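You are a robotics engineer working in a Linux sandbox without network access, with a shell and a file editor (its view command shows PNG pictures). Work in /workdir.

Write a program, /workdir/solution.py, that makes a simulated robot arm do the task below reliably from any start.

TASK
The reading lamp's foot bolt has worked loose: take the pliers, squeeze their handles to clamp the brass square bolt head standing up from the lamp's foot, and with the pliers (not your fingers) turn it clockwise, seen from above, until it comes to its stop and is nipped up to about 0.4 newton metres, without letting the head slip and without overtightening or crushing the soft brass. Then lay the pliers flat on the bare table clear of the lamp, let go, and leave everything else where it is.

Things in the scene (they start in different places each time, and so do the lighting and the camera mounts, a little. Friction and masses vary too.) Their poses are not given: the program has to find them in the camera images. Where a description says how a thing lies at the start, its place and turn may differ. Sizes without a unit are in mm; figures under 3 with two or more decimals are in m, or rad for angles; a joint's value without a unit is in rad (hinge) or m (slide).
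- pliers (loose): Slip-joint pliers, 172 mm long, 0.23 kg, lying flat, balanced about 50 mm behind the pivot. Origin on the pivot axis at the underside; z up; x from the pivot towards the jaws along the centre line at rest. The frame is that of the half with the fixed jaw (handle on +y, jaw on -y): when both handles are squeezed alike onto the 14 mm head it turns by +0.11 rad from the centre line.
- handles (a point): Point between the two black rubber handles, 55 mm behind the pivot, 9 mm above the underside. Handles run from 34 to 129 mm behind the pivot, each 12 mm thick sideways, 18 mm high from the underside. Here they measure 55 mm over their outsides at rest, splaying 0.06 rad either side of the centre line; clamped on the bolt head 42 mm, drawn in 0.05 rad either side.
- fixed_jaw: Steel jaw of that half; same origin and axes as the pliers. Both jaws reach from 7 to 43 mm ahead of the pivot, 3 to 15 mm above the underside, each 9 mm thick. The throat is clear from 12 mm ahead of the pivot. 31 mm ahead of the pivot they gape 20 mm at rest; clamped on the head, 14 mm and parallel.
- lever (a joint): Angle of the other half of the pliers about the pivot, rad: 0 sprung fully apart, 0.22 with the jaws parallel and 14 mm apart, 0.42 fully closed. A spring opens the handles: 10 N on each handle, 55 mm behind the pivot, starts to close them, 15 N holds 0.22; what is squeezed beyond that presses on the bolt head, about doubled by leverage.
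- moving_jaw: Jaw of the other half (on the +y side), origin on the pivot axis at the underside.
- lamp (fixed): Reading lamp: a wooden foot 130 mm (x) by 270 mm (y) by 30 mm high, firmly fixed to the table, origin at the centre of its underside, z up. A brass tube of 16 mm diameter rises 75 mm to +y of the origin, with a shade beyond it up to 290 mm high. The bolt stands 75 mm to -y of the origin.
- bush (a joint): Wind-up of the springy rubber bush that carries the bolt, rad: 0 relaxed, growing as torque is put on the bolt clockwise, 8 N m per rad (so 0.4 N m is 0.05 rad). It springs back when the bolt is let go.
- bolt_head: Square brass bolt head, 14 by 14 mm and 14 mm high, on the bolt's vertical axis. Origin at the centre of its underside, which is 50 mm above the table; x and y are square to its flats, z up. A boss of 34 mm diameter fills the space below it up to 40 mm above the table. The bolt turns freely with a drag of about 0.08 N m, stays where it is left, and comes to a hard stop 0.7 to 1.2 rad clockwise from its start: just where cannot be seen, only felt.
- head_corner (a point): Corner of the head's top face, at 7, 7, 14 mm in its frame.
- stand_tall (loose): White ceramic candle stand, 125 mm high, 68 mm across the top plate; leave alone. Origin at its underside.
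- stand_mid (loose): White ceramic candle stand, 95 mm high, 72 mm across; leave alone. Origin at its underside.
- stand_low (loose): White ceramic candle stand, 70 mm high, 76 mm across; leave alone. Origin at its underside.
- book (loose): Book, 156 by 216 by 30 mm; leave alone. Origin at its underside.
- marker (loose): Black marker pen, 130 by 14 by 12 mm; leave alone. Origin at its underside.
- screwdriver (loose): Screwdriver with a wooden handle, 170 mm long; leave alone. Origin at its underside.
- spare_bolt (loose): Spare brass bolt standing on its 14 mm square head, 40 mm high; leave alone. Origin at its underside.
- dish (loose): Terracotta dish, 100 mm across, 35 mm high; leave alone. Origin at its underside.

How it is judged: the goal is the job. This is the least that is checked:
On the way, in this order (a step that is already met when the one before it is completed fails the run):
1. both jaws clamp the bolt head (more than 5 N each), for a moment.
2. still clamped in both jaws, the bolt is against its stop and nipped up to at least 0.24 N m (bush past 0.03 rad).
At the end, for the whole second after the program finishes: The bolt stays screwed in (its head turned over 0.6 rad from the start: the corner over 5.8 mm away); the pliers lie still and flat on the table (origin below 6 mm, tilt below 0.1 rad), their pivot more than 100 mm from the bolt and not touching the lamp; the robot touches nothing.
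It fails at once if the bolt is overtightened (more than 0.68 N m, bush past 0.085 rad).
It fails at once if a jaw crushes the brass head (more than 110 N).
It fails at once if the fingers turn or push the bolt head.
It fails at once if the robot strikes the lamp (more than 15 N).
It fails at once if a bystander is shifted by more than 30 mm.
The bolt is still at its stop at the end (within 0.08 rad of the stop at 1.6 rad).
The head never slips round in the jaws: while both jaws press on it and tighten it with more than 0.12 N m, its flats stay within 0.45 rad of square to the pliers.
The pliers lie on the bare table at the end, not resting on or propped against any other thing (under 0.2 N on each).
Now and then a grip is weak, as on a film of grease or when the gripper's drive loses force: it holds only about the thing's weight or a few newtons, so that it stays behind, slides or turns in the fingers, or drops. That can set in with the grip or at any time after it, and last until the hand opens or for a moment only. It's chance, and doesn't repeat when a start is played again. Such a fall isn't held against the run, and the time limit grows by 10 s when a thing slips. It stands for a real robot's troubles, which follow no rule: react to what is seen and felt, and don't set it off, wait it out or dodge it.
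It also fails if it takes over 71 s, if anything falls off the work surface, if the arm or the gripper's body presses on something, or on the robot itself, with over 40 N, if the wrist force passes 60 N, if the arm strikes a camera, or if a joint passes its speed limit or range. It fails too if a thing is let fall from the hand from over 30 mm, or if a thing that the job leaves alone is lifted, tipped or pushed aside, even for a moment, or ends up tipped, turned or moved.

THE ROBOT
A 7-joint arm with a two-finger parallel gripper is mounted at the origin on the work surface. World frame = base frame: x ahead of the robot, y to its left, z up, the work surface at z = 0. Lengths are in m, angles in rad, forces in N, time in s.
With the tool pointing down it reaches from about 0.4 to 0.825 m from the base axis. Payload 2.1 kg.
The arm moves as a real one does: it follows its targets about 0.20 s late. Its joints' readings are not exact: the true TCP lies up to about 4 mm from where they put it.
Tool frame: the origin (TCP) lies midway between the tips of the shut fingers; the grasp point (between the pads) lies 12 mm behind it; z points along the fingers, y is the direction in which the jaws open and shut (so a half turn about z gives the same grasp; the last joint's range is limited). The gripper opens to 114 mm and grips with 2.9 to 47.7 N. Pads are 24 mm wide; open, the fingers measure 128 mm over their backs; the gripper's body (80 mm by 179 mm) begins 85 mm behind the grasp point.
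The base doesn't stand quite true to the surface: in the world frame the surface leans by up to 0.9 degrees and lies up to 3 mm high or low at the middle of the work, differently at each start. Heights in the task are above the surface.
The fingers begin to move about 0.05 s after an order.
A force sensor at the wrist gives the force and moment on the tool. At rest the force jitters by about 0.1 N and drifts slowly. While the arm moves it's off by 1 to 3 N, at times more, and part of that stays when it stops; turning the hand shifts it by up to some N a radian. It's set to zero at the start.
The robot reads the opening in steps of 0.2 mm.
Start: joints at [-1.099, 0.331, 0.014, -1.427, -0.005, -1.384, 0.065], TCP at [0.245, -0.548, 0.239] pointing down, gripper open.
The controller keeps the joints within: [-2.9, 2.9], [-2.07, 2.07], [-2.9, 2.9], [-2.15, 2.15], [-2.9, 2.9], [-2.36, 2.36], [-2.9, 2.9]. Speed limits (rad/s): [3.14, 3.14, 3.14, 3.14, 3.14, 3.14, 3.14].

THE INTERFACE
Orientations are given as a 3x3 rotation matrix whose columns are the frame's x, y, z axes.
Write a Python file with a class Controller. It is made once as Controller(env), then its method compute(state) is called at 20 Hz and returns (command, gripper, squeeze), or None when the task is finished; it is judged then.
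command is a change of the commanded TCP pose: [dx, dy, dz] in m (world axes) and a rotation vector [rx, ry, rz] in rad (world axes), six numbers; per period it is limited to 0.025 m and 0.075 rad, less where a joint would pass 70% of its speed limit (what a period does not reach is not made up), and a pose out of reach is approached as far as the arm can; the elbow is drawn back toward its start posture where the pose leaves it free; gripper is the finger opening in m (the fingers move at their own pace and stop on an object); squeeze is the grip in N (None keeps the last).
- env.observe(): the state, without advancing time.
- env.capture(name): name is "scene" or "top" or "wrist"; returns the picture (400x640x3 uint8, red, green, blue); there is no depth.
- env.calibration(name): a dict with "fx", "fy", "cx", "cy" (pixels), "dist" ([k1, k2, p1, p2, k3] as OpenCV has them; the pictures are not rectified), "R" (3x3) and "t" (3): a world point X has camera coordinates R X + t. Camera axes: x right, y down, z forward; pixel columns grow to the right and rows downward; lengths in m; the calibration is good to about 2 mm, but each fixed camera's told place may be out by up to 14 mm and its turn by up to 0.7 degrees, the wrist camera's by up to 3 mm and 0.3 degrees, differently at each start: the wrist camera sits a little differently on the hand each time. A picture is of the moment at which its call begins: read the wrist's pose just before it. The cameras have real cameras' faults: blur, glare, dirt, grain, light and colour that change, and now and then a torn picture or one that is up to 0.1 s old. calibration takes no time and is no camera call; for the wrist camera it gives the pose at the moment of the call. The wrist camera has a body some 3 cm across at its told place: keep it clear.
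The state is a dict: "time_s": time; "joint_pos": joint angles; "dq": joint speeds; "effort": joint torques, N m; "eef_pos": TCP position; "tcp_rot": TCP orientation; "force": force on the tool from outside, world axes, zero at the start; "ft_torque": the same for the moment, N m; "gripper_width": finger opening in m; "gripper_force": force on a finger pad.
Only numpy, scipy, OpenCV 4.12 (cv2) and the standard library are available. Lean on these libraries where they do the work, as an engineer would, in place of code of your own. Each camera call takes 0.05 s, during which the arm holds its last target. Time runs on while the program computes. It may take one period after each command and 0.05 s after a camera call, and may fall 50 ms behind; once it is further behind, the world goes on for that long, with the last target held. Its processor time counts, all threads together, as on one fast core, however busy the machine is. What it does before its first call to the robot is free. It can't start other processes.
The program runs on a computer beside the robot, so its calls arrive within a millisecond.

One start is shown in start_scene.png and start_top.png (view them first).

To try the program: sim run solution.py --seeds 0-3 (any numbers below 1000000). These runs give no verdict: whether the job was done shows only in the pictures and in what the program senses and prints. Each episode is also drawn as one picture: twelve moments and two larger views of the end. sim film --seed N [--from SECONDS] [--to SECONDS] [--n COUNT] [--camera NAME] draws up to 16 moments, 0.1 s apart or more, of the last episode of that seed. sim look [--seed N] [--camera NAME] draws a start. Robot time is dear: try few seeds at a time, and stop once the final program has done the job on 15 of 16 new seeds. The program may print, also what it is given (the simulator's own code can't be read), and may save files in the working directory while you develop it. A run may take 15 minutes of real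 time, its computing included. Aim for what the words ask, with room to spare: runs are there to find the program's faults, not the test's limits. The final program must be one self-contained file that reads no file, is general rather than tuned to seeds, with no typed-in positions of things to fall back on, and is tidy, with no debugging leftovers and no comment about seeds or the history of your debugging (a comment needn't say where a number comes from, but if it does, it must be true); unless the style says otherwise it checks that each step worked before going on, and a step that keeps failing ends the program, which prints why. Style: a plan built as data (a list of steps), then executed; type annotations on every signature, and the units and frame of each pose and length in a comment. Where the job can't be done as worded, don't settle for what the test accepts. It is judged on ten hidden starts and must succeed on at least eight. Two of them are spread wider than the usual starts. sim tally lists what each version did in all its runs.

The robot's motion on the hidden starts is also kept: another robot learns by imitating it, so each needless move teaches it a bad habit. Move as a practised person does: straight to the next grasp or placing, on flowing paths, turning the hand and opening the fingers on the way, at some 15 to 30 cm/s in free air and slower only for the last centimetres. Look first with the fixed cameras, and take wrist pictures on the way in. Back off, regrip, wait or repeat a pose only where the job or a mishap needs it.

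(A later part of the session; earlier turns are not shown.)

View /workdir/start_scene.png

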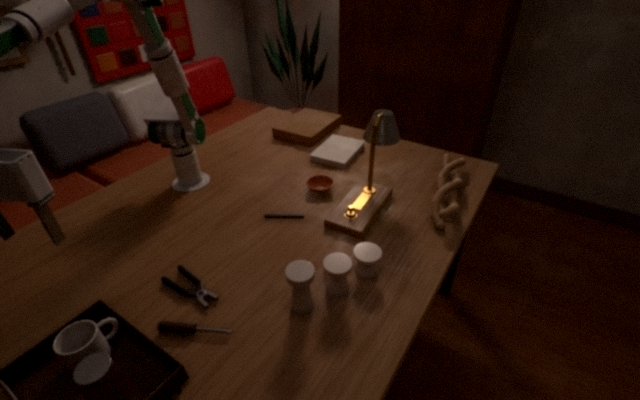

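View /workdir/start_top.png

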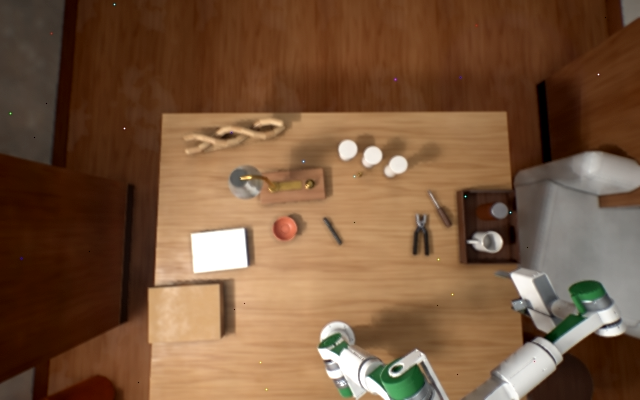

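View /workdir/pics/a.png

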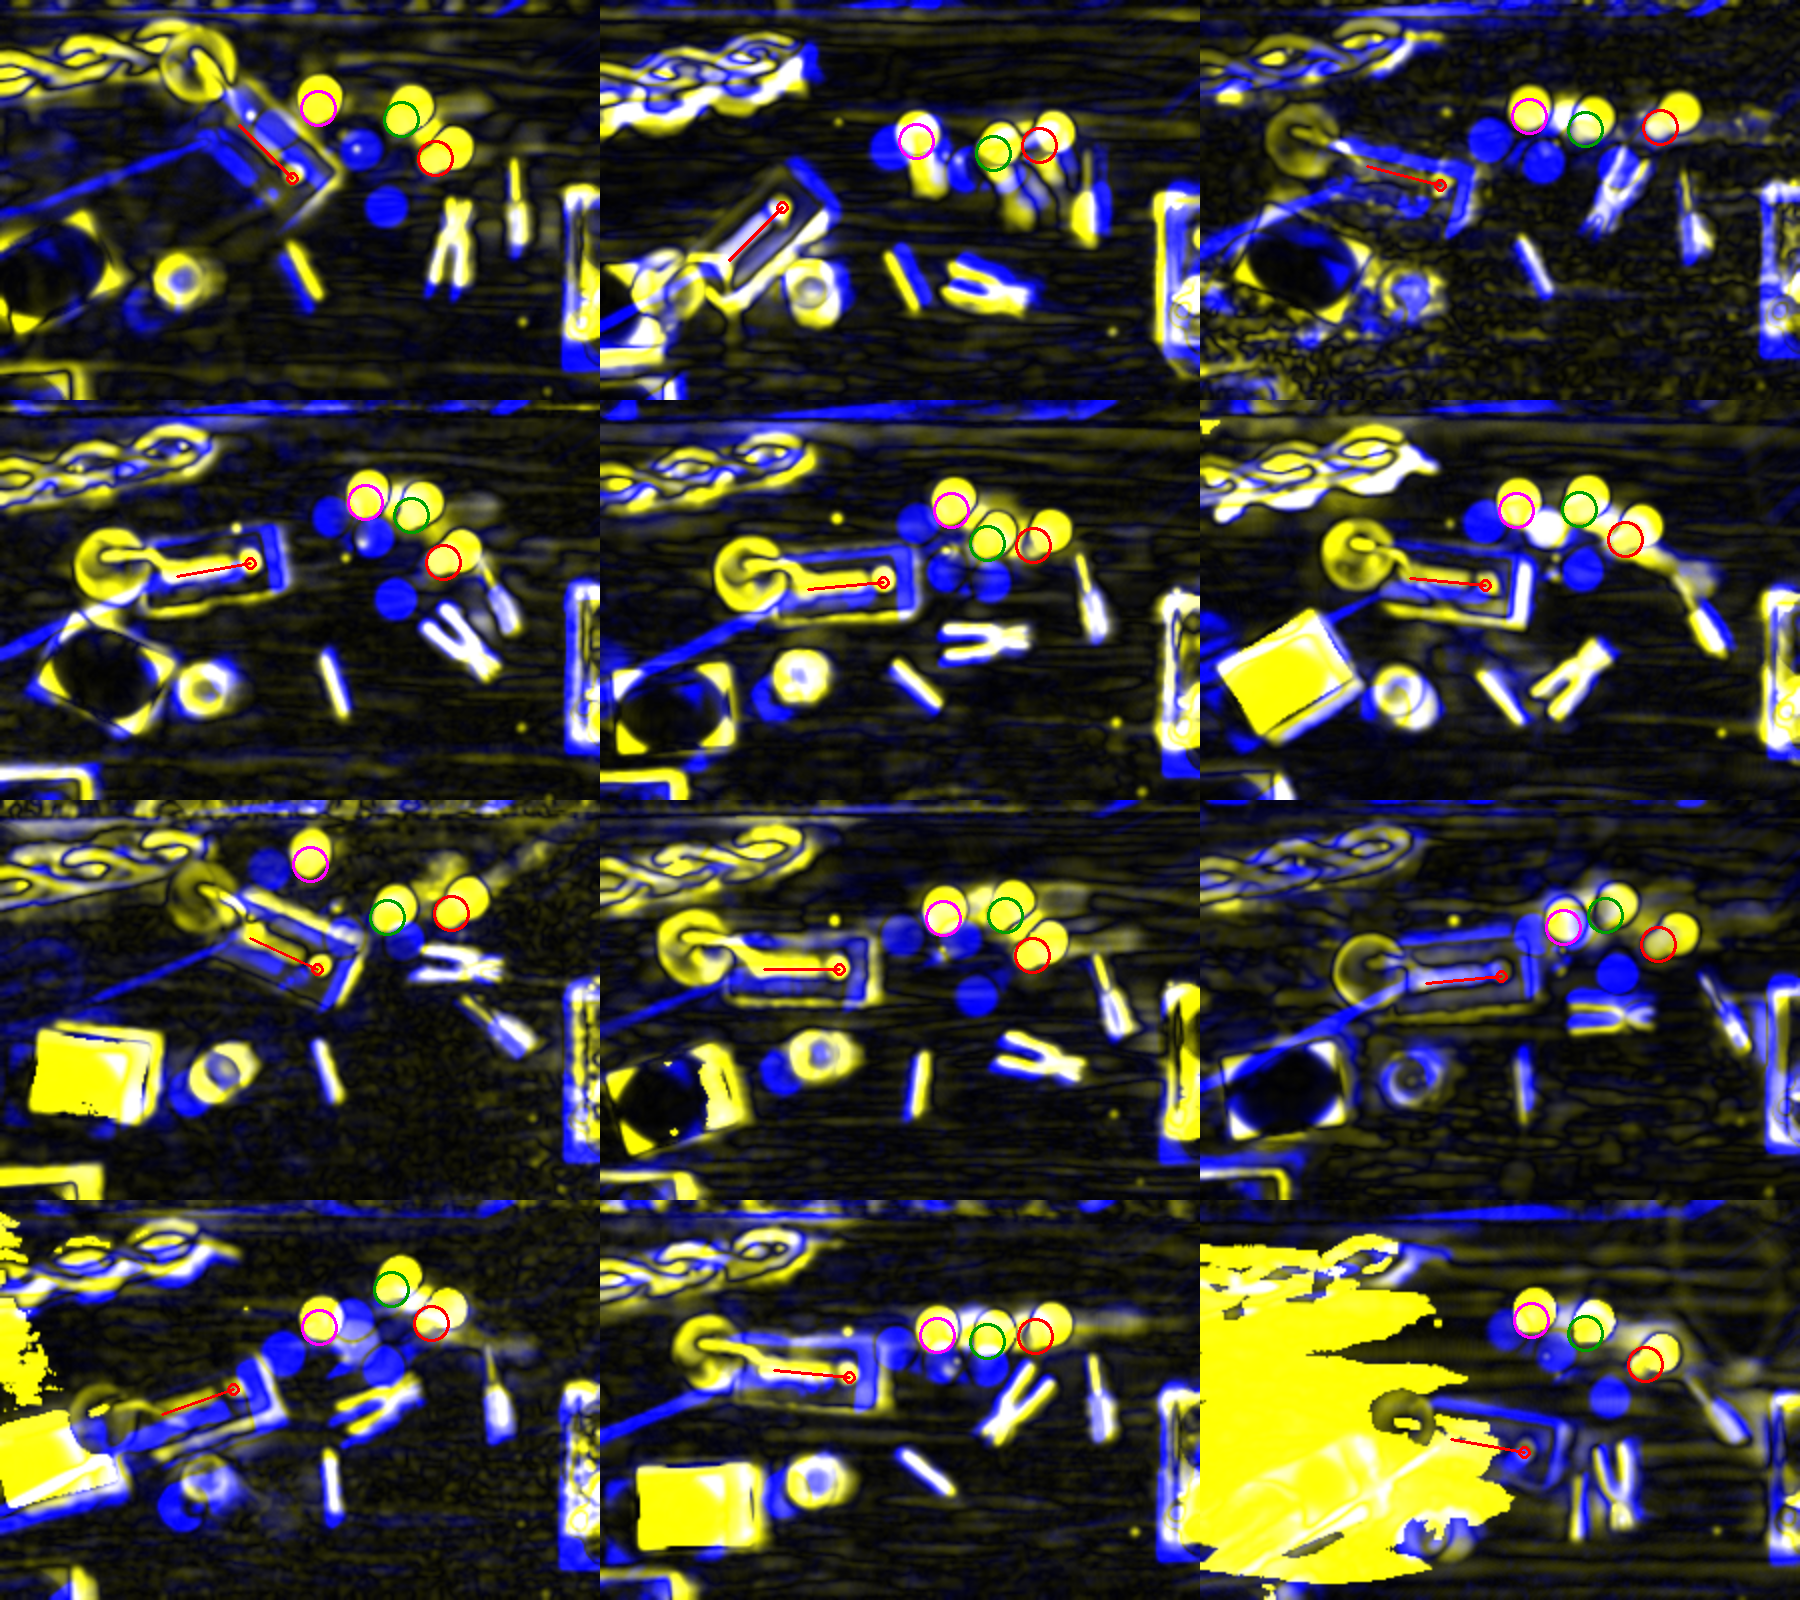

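```bash
cd /workdir; cat > dev/t2.py <<'E'
import sys,pickle,time;sys.path.insert(0,'dev')
from p1_vision import *
import p1_vision as V
np.set_printoptions(precision=2,suppress=True,linewidth=200)
FOOT=box_outline(rectangle(-.065,.065,-.06,.1),FOOT_Z,0,(40,50,0,50))
orig=V.edge_profiles
def valley(view,pose,outline,offsets):
    p,a,s,seen=orig(view,pose,outline,offsets)
    L=view.project(p)[:,None]+offsets[:,None]*a[:,None]
    w=.003*360/np.linalg.norm(view.centre-p[0])*a[:,None]
    s=np.maximum(view.sample(L+w)+view.sample(L-w)-2*view.sample(L),0)[...,:1]
    return p,a,s,seen
o=[]
for n in [562,644,597,365]:
    l,p,log,pics=pickle.load(open(f'data/w_{n}.pkl','rb'));print(n)
    b=make_pose(*(np.array(l[:2])+turn2d([0,-.075],l[2])),0,l[2])
    for tag,st,c,im in pics:
        if tag[0]=='p':continue
        v=View(im,c);q,s=find_ring(v,b,.04)
        if s<.17: continue
        v.hide(q[:3]+np.vstack([circle_outline(.008,z,0,8)[:,:3] for z in(.05,.064)]))
        V.edge_profiles=valley
        q,a,b_=fit_outline(v,circle_outline(.015,BOSS_Z,.0035,60),q,np.array([.01,.01,.03,1e-4,1e-4,1e-4]),(3,2,2))
        V.edge_profiles=orig
        f,a2,b2=fit_outline(v,FOOT,q,np.array([.0001,.0001,.01,.1,1e-4,1e-4]),(10,7,5,3,3))
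        print(tag,'%.2f'%s,q[:3]*1e3,'%.2f %.2f'%(a,b_),f[:3]*1e3,'%.3f %.2f %.2f'%(f[3],a2,b2),(v.centre-q[:3]))
    r=np.arange(8,25,1)*1e-3
    print(np.array([v.sample(v.project(q[:3]+circle_outline(x,.04,0,60)[None,:,:3]))[...,0].mean() for x in r]))
    im=cv2.resize(im[:260,150:480],None,fx=3,fy=3,interpolation=cv2.INTER_CUBIC)
    for u in v.project(place(f,np.vstack([FOOT,RING_OUTLINE])[:,:3])):cv2.circle(im,tuple(np.rint((u-[150,0])*3+1).astype(int)),1,(0,255,0),-1)
    o.append(im)
cv2.imwrite('pics/a.png',np.vstack([np.hstack(o[:2]),np.hstack(o[2:])])[...,::-1])
E
python3 dev/t2.py
```

View /workdir/pics/a.png

```text
562
b0 0.18 [598.92 143.89  -0.  ] 1.00 0.57 [598.89 143.84  -5.01] 6.031 0.72 0.58 [-0.04 -0.07  0.35]
b0 0.30 [596.92 143.26   1.34] 1.00 0.83 [596.97 143.27  -4.89] 6.041 0.77 0.69 [-0.03 -0.04  0.35]
b0 0.30 [595.71 143.12   1.11] 1.00 1.00 [595.85 143.08  -5.4 ] 6.039 0.77 0.78 [-0.03 -0.03  0.35]
b1 0.30 [595.03 142.77   1.23] 1.00 1.00 [595.19 142.76  -4.96] 6.043 0.79 0.80 [-0.02 -0.03  0.35]
b1 0.30 [594.82 142.86  -0.58] 1.00 1.00 [594.98 142.84  -6.35] 6.043 0.76 0.79 [-0.02 -0.03  0.33]
b1 0.30 [594.74 143.04  -1.68] 1.00 1.00 [594.87 143.04  -6.85] 6.045 0.78 0.74 [-0.02 -0.03  0.3 ]
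b1 0.30 [594.6  143.19  -1.27] 1.00 1.00 [594.74 143.18  -5.63] 6.044 0.74 0.70 [-0.02 -0.03  0.27]
b2 0.30 [594.56 143.21   0.09] 1.00 0.98 [594.7  143.19  -4.89] 6.048 0.65 0.69 [-0.02 -0.03  0.26]
b2 0.30 [594.48 143.23  -0.09] 1.00 1.00 [594.62 143.23  -5.45] 6.048 0.75 0.69 [-0.02 -0.03  0.26]
b3 0.28 [594.5  143.45  -0.46] 1.00 1.00 [594.63 143.43  -5.16] 6.049 0.73 0.69 [-0.02 -0.03  0.26]
b3 0.30 [594.79 143.78   1.06] 1.00 1.00 [594.94 143.74  -4.59] 6.045 0.73 0.74 [-0.02 -0.02  0.25]
b3 0.30 [594.46 143.96   1.38] 1.00 1.00 [594.6  143.99  -4.96] 6.043 0.65 0.79 [-0.01 -0.01  0.24]
b4 0.28 [594.15 143.74   0.8 ] 1.00 1.00 [594.33 143.78  -5.27] 6.045 0.73 0.81 [-0.    0.    0.24]
b4 0.30 [594.11 143.58   0.57] 1.00 1.00 [594.32 143.61  -5.74] 6.048 0.71 0.81 [-0.    0.    0.24]
[5.01 4.92 4.88 4.89 4.89 4.75 4.45 4.35 4.45 4.68 4.8  4.84 4.79 4.72 4.72 4.75 4.76]
644
b0 0.18 [651.21 -11.8    9.04] 0.73 0.68 [651.19 -11.8   10.71] 5.883 0.32 0.84 [ 0.03 -0.27  0.34]
b0 0.18 [649.68  -7.25   4.31] 0.93 0.70 [649.7   -7.2    2.99] 5.848 0.48 1.00 [ 0.03 -0.23  0.35]
b0 0.19 [648.17  -7.32   4.17] 0.69 0.70 [648.19  -7.26   2.04] 5.854 0.45 1.00 [ 0.03 -0.18  0.35]
b0 0.19 [646.84  -2.6   -1.71] 0.91 0.72 [646.77  -2.55  -4.43] 5.869 0.72 1.00 [ 0.02 -0.14  0.35]
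b0 0.25 [647.02  -4.15   1.44] 0.98 0.72 [646.96  -4.13  -2.46] 5.875 0.74 0.77 [-0.   -0.1   0.35]
b0 0.27 [647.6   -4.96   4.44] 1.00 0.80 [647.54  -4.96  -0.45] 5.874 0.85 0.71 [-0.02 -0.06  0.35]
b0 0.30 [648.68  -5.33   3.59] 1.00 0.87 [648.57  -5.29   0.49] 5.867 0.82 0.66 [-0.04 -0.04  0.35]
b1 0.29 [649.87  -6.48   3.29] 1.00 0.80 [649.73  -6.36  -0.09] 5.857 0.85 0.69 [-0.05 -0.02  0.35]
b1 0.28 [650.16  -6.27   0.03] 1.00 0.82 [650.01  -6.2   -0.56] 5.843 0.66 0.66 [-0.05 -0.02  0.33]
b1 0.24 [650.22  -6.3   -0.37] 1.00 0.73 [650.05  -6.21  -0.04] 5.851 0.71 0.64 [-0.05 -0.02  0.3 ]
b1 0.19 [650.18  -5.82   1.83] 0.97 0.60 [650.    -5.78  -0.12] 5.846 0.64 0.59 [-0.05 -0.02  0.27]
b3 0.21 [650.73  -5.32  -0.33] 0.98 0.73 [650.63  -5.25   0.2 ] 5.833 0.61 0.62 [-0.04 -0.01  0.25]
b3 0.30 [650.16  -5.57   0.78] 0.98 0.92 [649.91  -5.44   0.03] 5.853 0.85 0.69 [-0.03 -0.    0.24]
b4 0.30 [649.7   -5.93   1.77] 0.96 0.93 [649.48  -5.76  -0.06] 5.859 0.76 0.71 [-0.03  0.    0.23]
b4 0.30 [649.73  -5.94   0.83] 0.97 1.00 [649.51  -5.74  -0.3 ] 5.857 0.74 0.71 [-0.03  0.    0.24]
[4.9  4.9  4.88 4.85 4.84 4.71 4.34 4.12 4.22 4.51 4.68 4.73 4.77 4.82 4.85 4.89 4.94]
597
b0 0.17 [591.23 148.4    0.5 ] 0.88 0.72 [591.21 148.41   7.81] 0.343 0.40 0.98 [ 0.06 -0.27  0.36]
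b0 0.17 [591.77 146.23   3.64] 0.73 0.75 [591.75 146.23  13.99] 0.349 0.37 0.94 [ 0.07 -0.23  0.35]
b0 0.18 [590.94 148.06   3.26] 0.79 0.72 [590.93 148.08   3.06] 0.285 0.32 0.97 [ 0.07 -0.18  0.35]
b0 0.18 [588.92 152.73  -2.49] 0.72 0.72 [588.93 152.76  -1.86] 0.310 0.31 1.00 [ 0.06 -0.14  0.36]
b0 0.19 [588.68 153.79  -2.45] 0.98 0.72 [588.75 153.89  -4.66] 0.334 0.45 0.71 [ 0.05 -0.11  0.36]
b0 0.26 [589.66 153.62  -0.73] 0.98 0.73 [589.73 153.67 -11.67] 0.368 0.52 0.71 [ 0.03 -0.08  0.36]
b0 0.29 [590.45 154.05  -0.69] 1.00 0.77 [590.54 154.17 -11.31] 0.374 0.52 0.75 [ 0.01 -0.06  0.36]
b0 0.30 [591.14 154.21   0.82] 1.00 0.87 [591.29 154.33  -8.74] 0.368 0.54 0.75 [-0.   -0.05  0.36]
b1 0.30 [591.98 154.13  -0.02] 1.00 1.00 [592.15 154.25  -8.77] 0.361 0.53 0.78 [-0.01 -0.04  0.35]
b1 0.30 [591.67 154.14  -1.31] 1.00 1.00 [591.81 154.26  -9.67] 0.365 0.53 0.76 [-0.01 -0.04  0.34]
b1 0.30 [591.63 154.42  -3.24] 1.00 0.98 [591.68 154.46  -7.58] 0.356 0.45 0.71 [-0.01 -0.04  0.31]
b1 0.30 [591.36 154.51  -2.86] 1.00 1.00 [591.41 154.53  -8.11] 0.366 0.54 0.70 [-0.01 -0.03  0.28]
b2 0.28 [591.46 154.13  -2.69] 0.97 1.00 [591.5  154.13  -7.44] 0.367 0.44 0.66 [-0.01 -0.04  0.27]
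b2 0.29 [591.33 154.49  -2.38] 0.98 0.98 [591.36 154.5   -7.81] 0.371 0.53 0.66 [-0.01 -0.04  0.27]
b3 0.30 [591.44 154.62  -2.17] 0.98 1.00 [591.33 154.6   -3.39] 0.329 0.60 0.66 [-0.01 -0.04  0.26]
b3 0.30 [591.31 154.76  -0.89] 1.00 1.00 [591.26 154.8   -3.88] 0.332 0.61 0.71 [-0.01 -0.02  0.26]
b3 0.30 [590.92 154.44   0.11] 1.00 1.00 [590.91 154.49  -4.73] 0.341 0.65 0.78 [-0.01 -0.01  0.24]
b4 0.30 [590.91 154.08  -0.92] 0.98 1.00 [590.97 154.19  -5.42] 0.349 0.60 0.80 [-0.01 -0.    0.24]
b4 0.30 [590.92 154.07  -1.47] 1.00 1.00 [590.91 154.17  -4.97] 0.340 0.64 0.80 [-0.01 -0.    0.24]
[4.86 4.8  4.76 4.78 4.79 4.68 4.38 4.28 4.35 4.52 4.64 4.71 4.74 4.75 4.8  4.85 4.87]
365
b0 0.21 [496.66 -20.41  -1.08] 0.90 0.70 [496.63 -20.36  -0.28] 6.124 0.47 0.87 [-0.16 -0.17  0.35]
b0 0.21 [496.27 -21.     0.87] 0.93 0.70 [496.22 -20.95   3.01] 6.134 0.35 0.92 [-0.16 -0.18  0.35]
b0 0.20 [497.63 -20.87   1.49] 0.82 0.73 [497.61 -20.86  -1.31] 6.084 0.33 1.00 [-0.16 -0.2   0.35]
b0 0.19 [490.96 -14.8  -13.49] 0.95 0.68 [491.01 -14.82 -18.35] 6.107 0.63 1.00 [-0.01 -0.15  0.37]
b0 0.18 [490.31 -17.11 -12.18] 1.00 0.70 [490.38 -17.14 -17.4 ] 6.137 0.69 1.00 [-0.01 -0.11  0.36]
b0 0.26 [491.57 -19.67  -8.68] 1.00 0.70 [491.57 -19.69 -12.97] 6.138 0.64 0.68 [-0.02 -0.07  0.36]
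b1 0.29 [493.6  -22.3   -4.78] 1.00 0.73 [493.62 -22.31  -5.69] 6.101 0.54 0.68 [-0.04 -0.05  0.35]
b1 0.22 [493.83 -22.27  -6.01] 1.00 0.80 [493.82 -22.25  -9.79] 6.122 0.58 0.65 [-0.04 -0.05  0.33]
b1 0.19 [493.66 -21.95  -6.78] 0.97 0.67 [493.65 -22.    -9.79] 6.114 0.57 0.64 [-0.04 -0.05  0.3 ]
b3 0.19 [493.96 -20.39  -5.88] 0.95 0.63 [493.97 -20.51  -9.31] 6.104 0.61 0.62 [-0.03 -0.05  0.26]
b3 0.22 [493.6  -20.57  -4.96] 0.98 0.82 [493.66 -20.65  -9.54] 6.106 0.76 0.66 [-0.02 -0.03  0.24]
b4 0.29 [493.1  -21.28  -4.26] 1.00 0.85 [493.12 -21.33 -10.59] 6.106 0.82 0.68 [-0.02 -0.03  0.24]
b4 0.29 [493.03 -21.33  -4.07] 1.00 0.83 [493.08 -21.39 -10.31] 6.106 0.75 0.68 [-0.02 -0.03  0.24]
[4.73 4.73 4.72 4.73 4.74 4.53 3.96 3.67 3.91 4.38 4.62 4.68 4.66 4.63 4.63 4.65 4.67]
```

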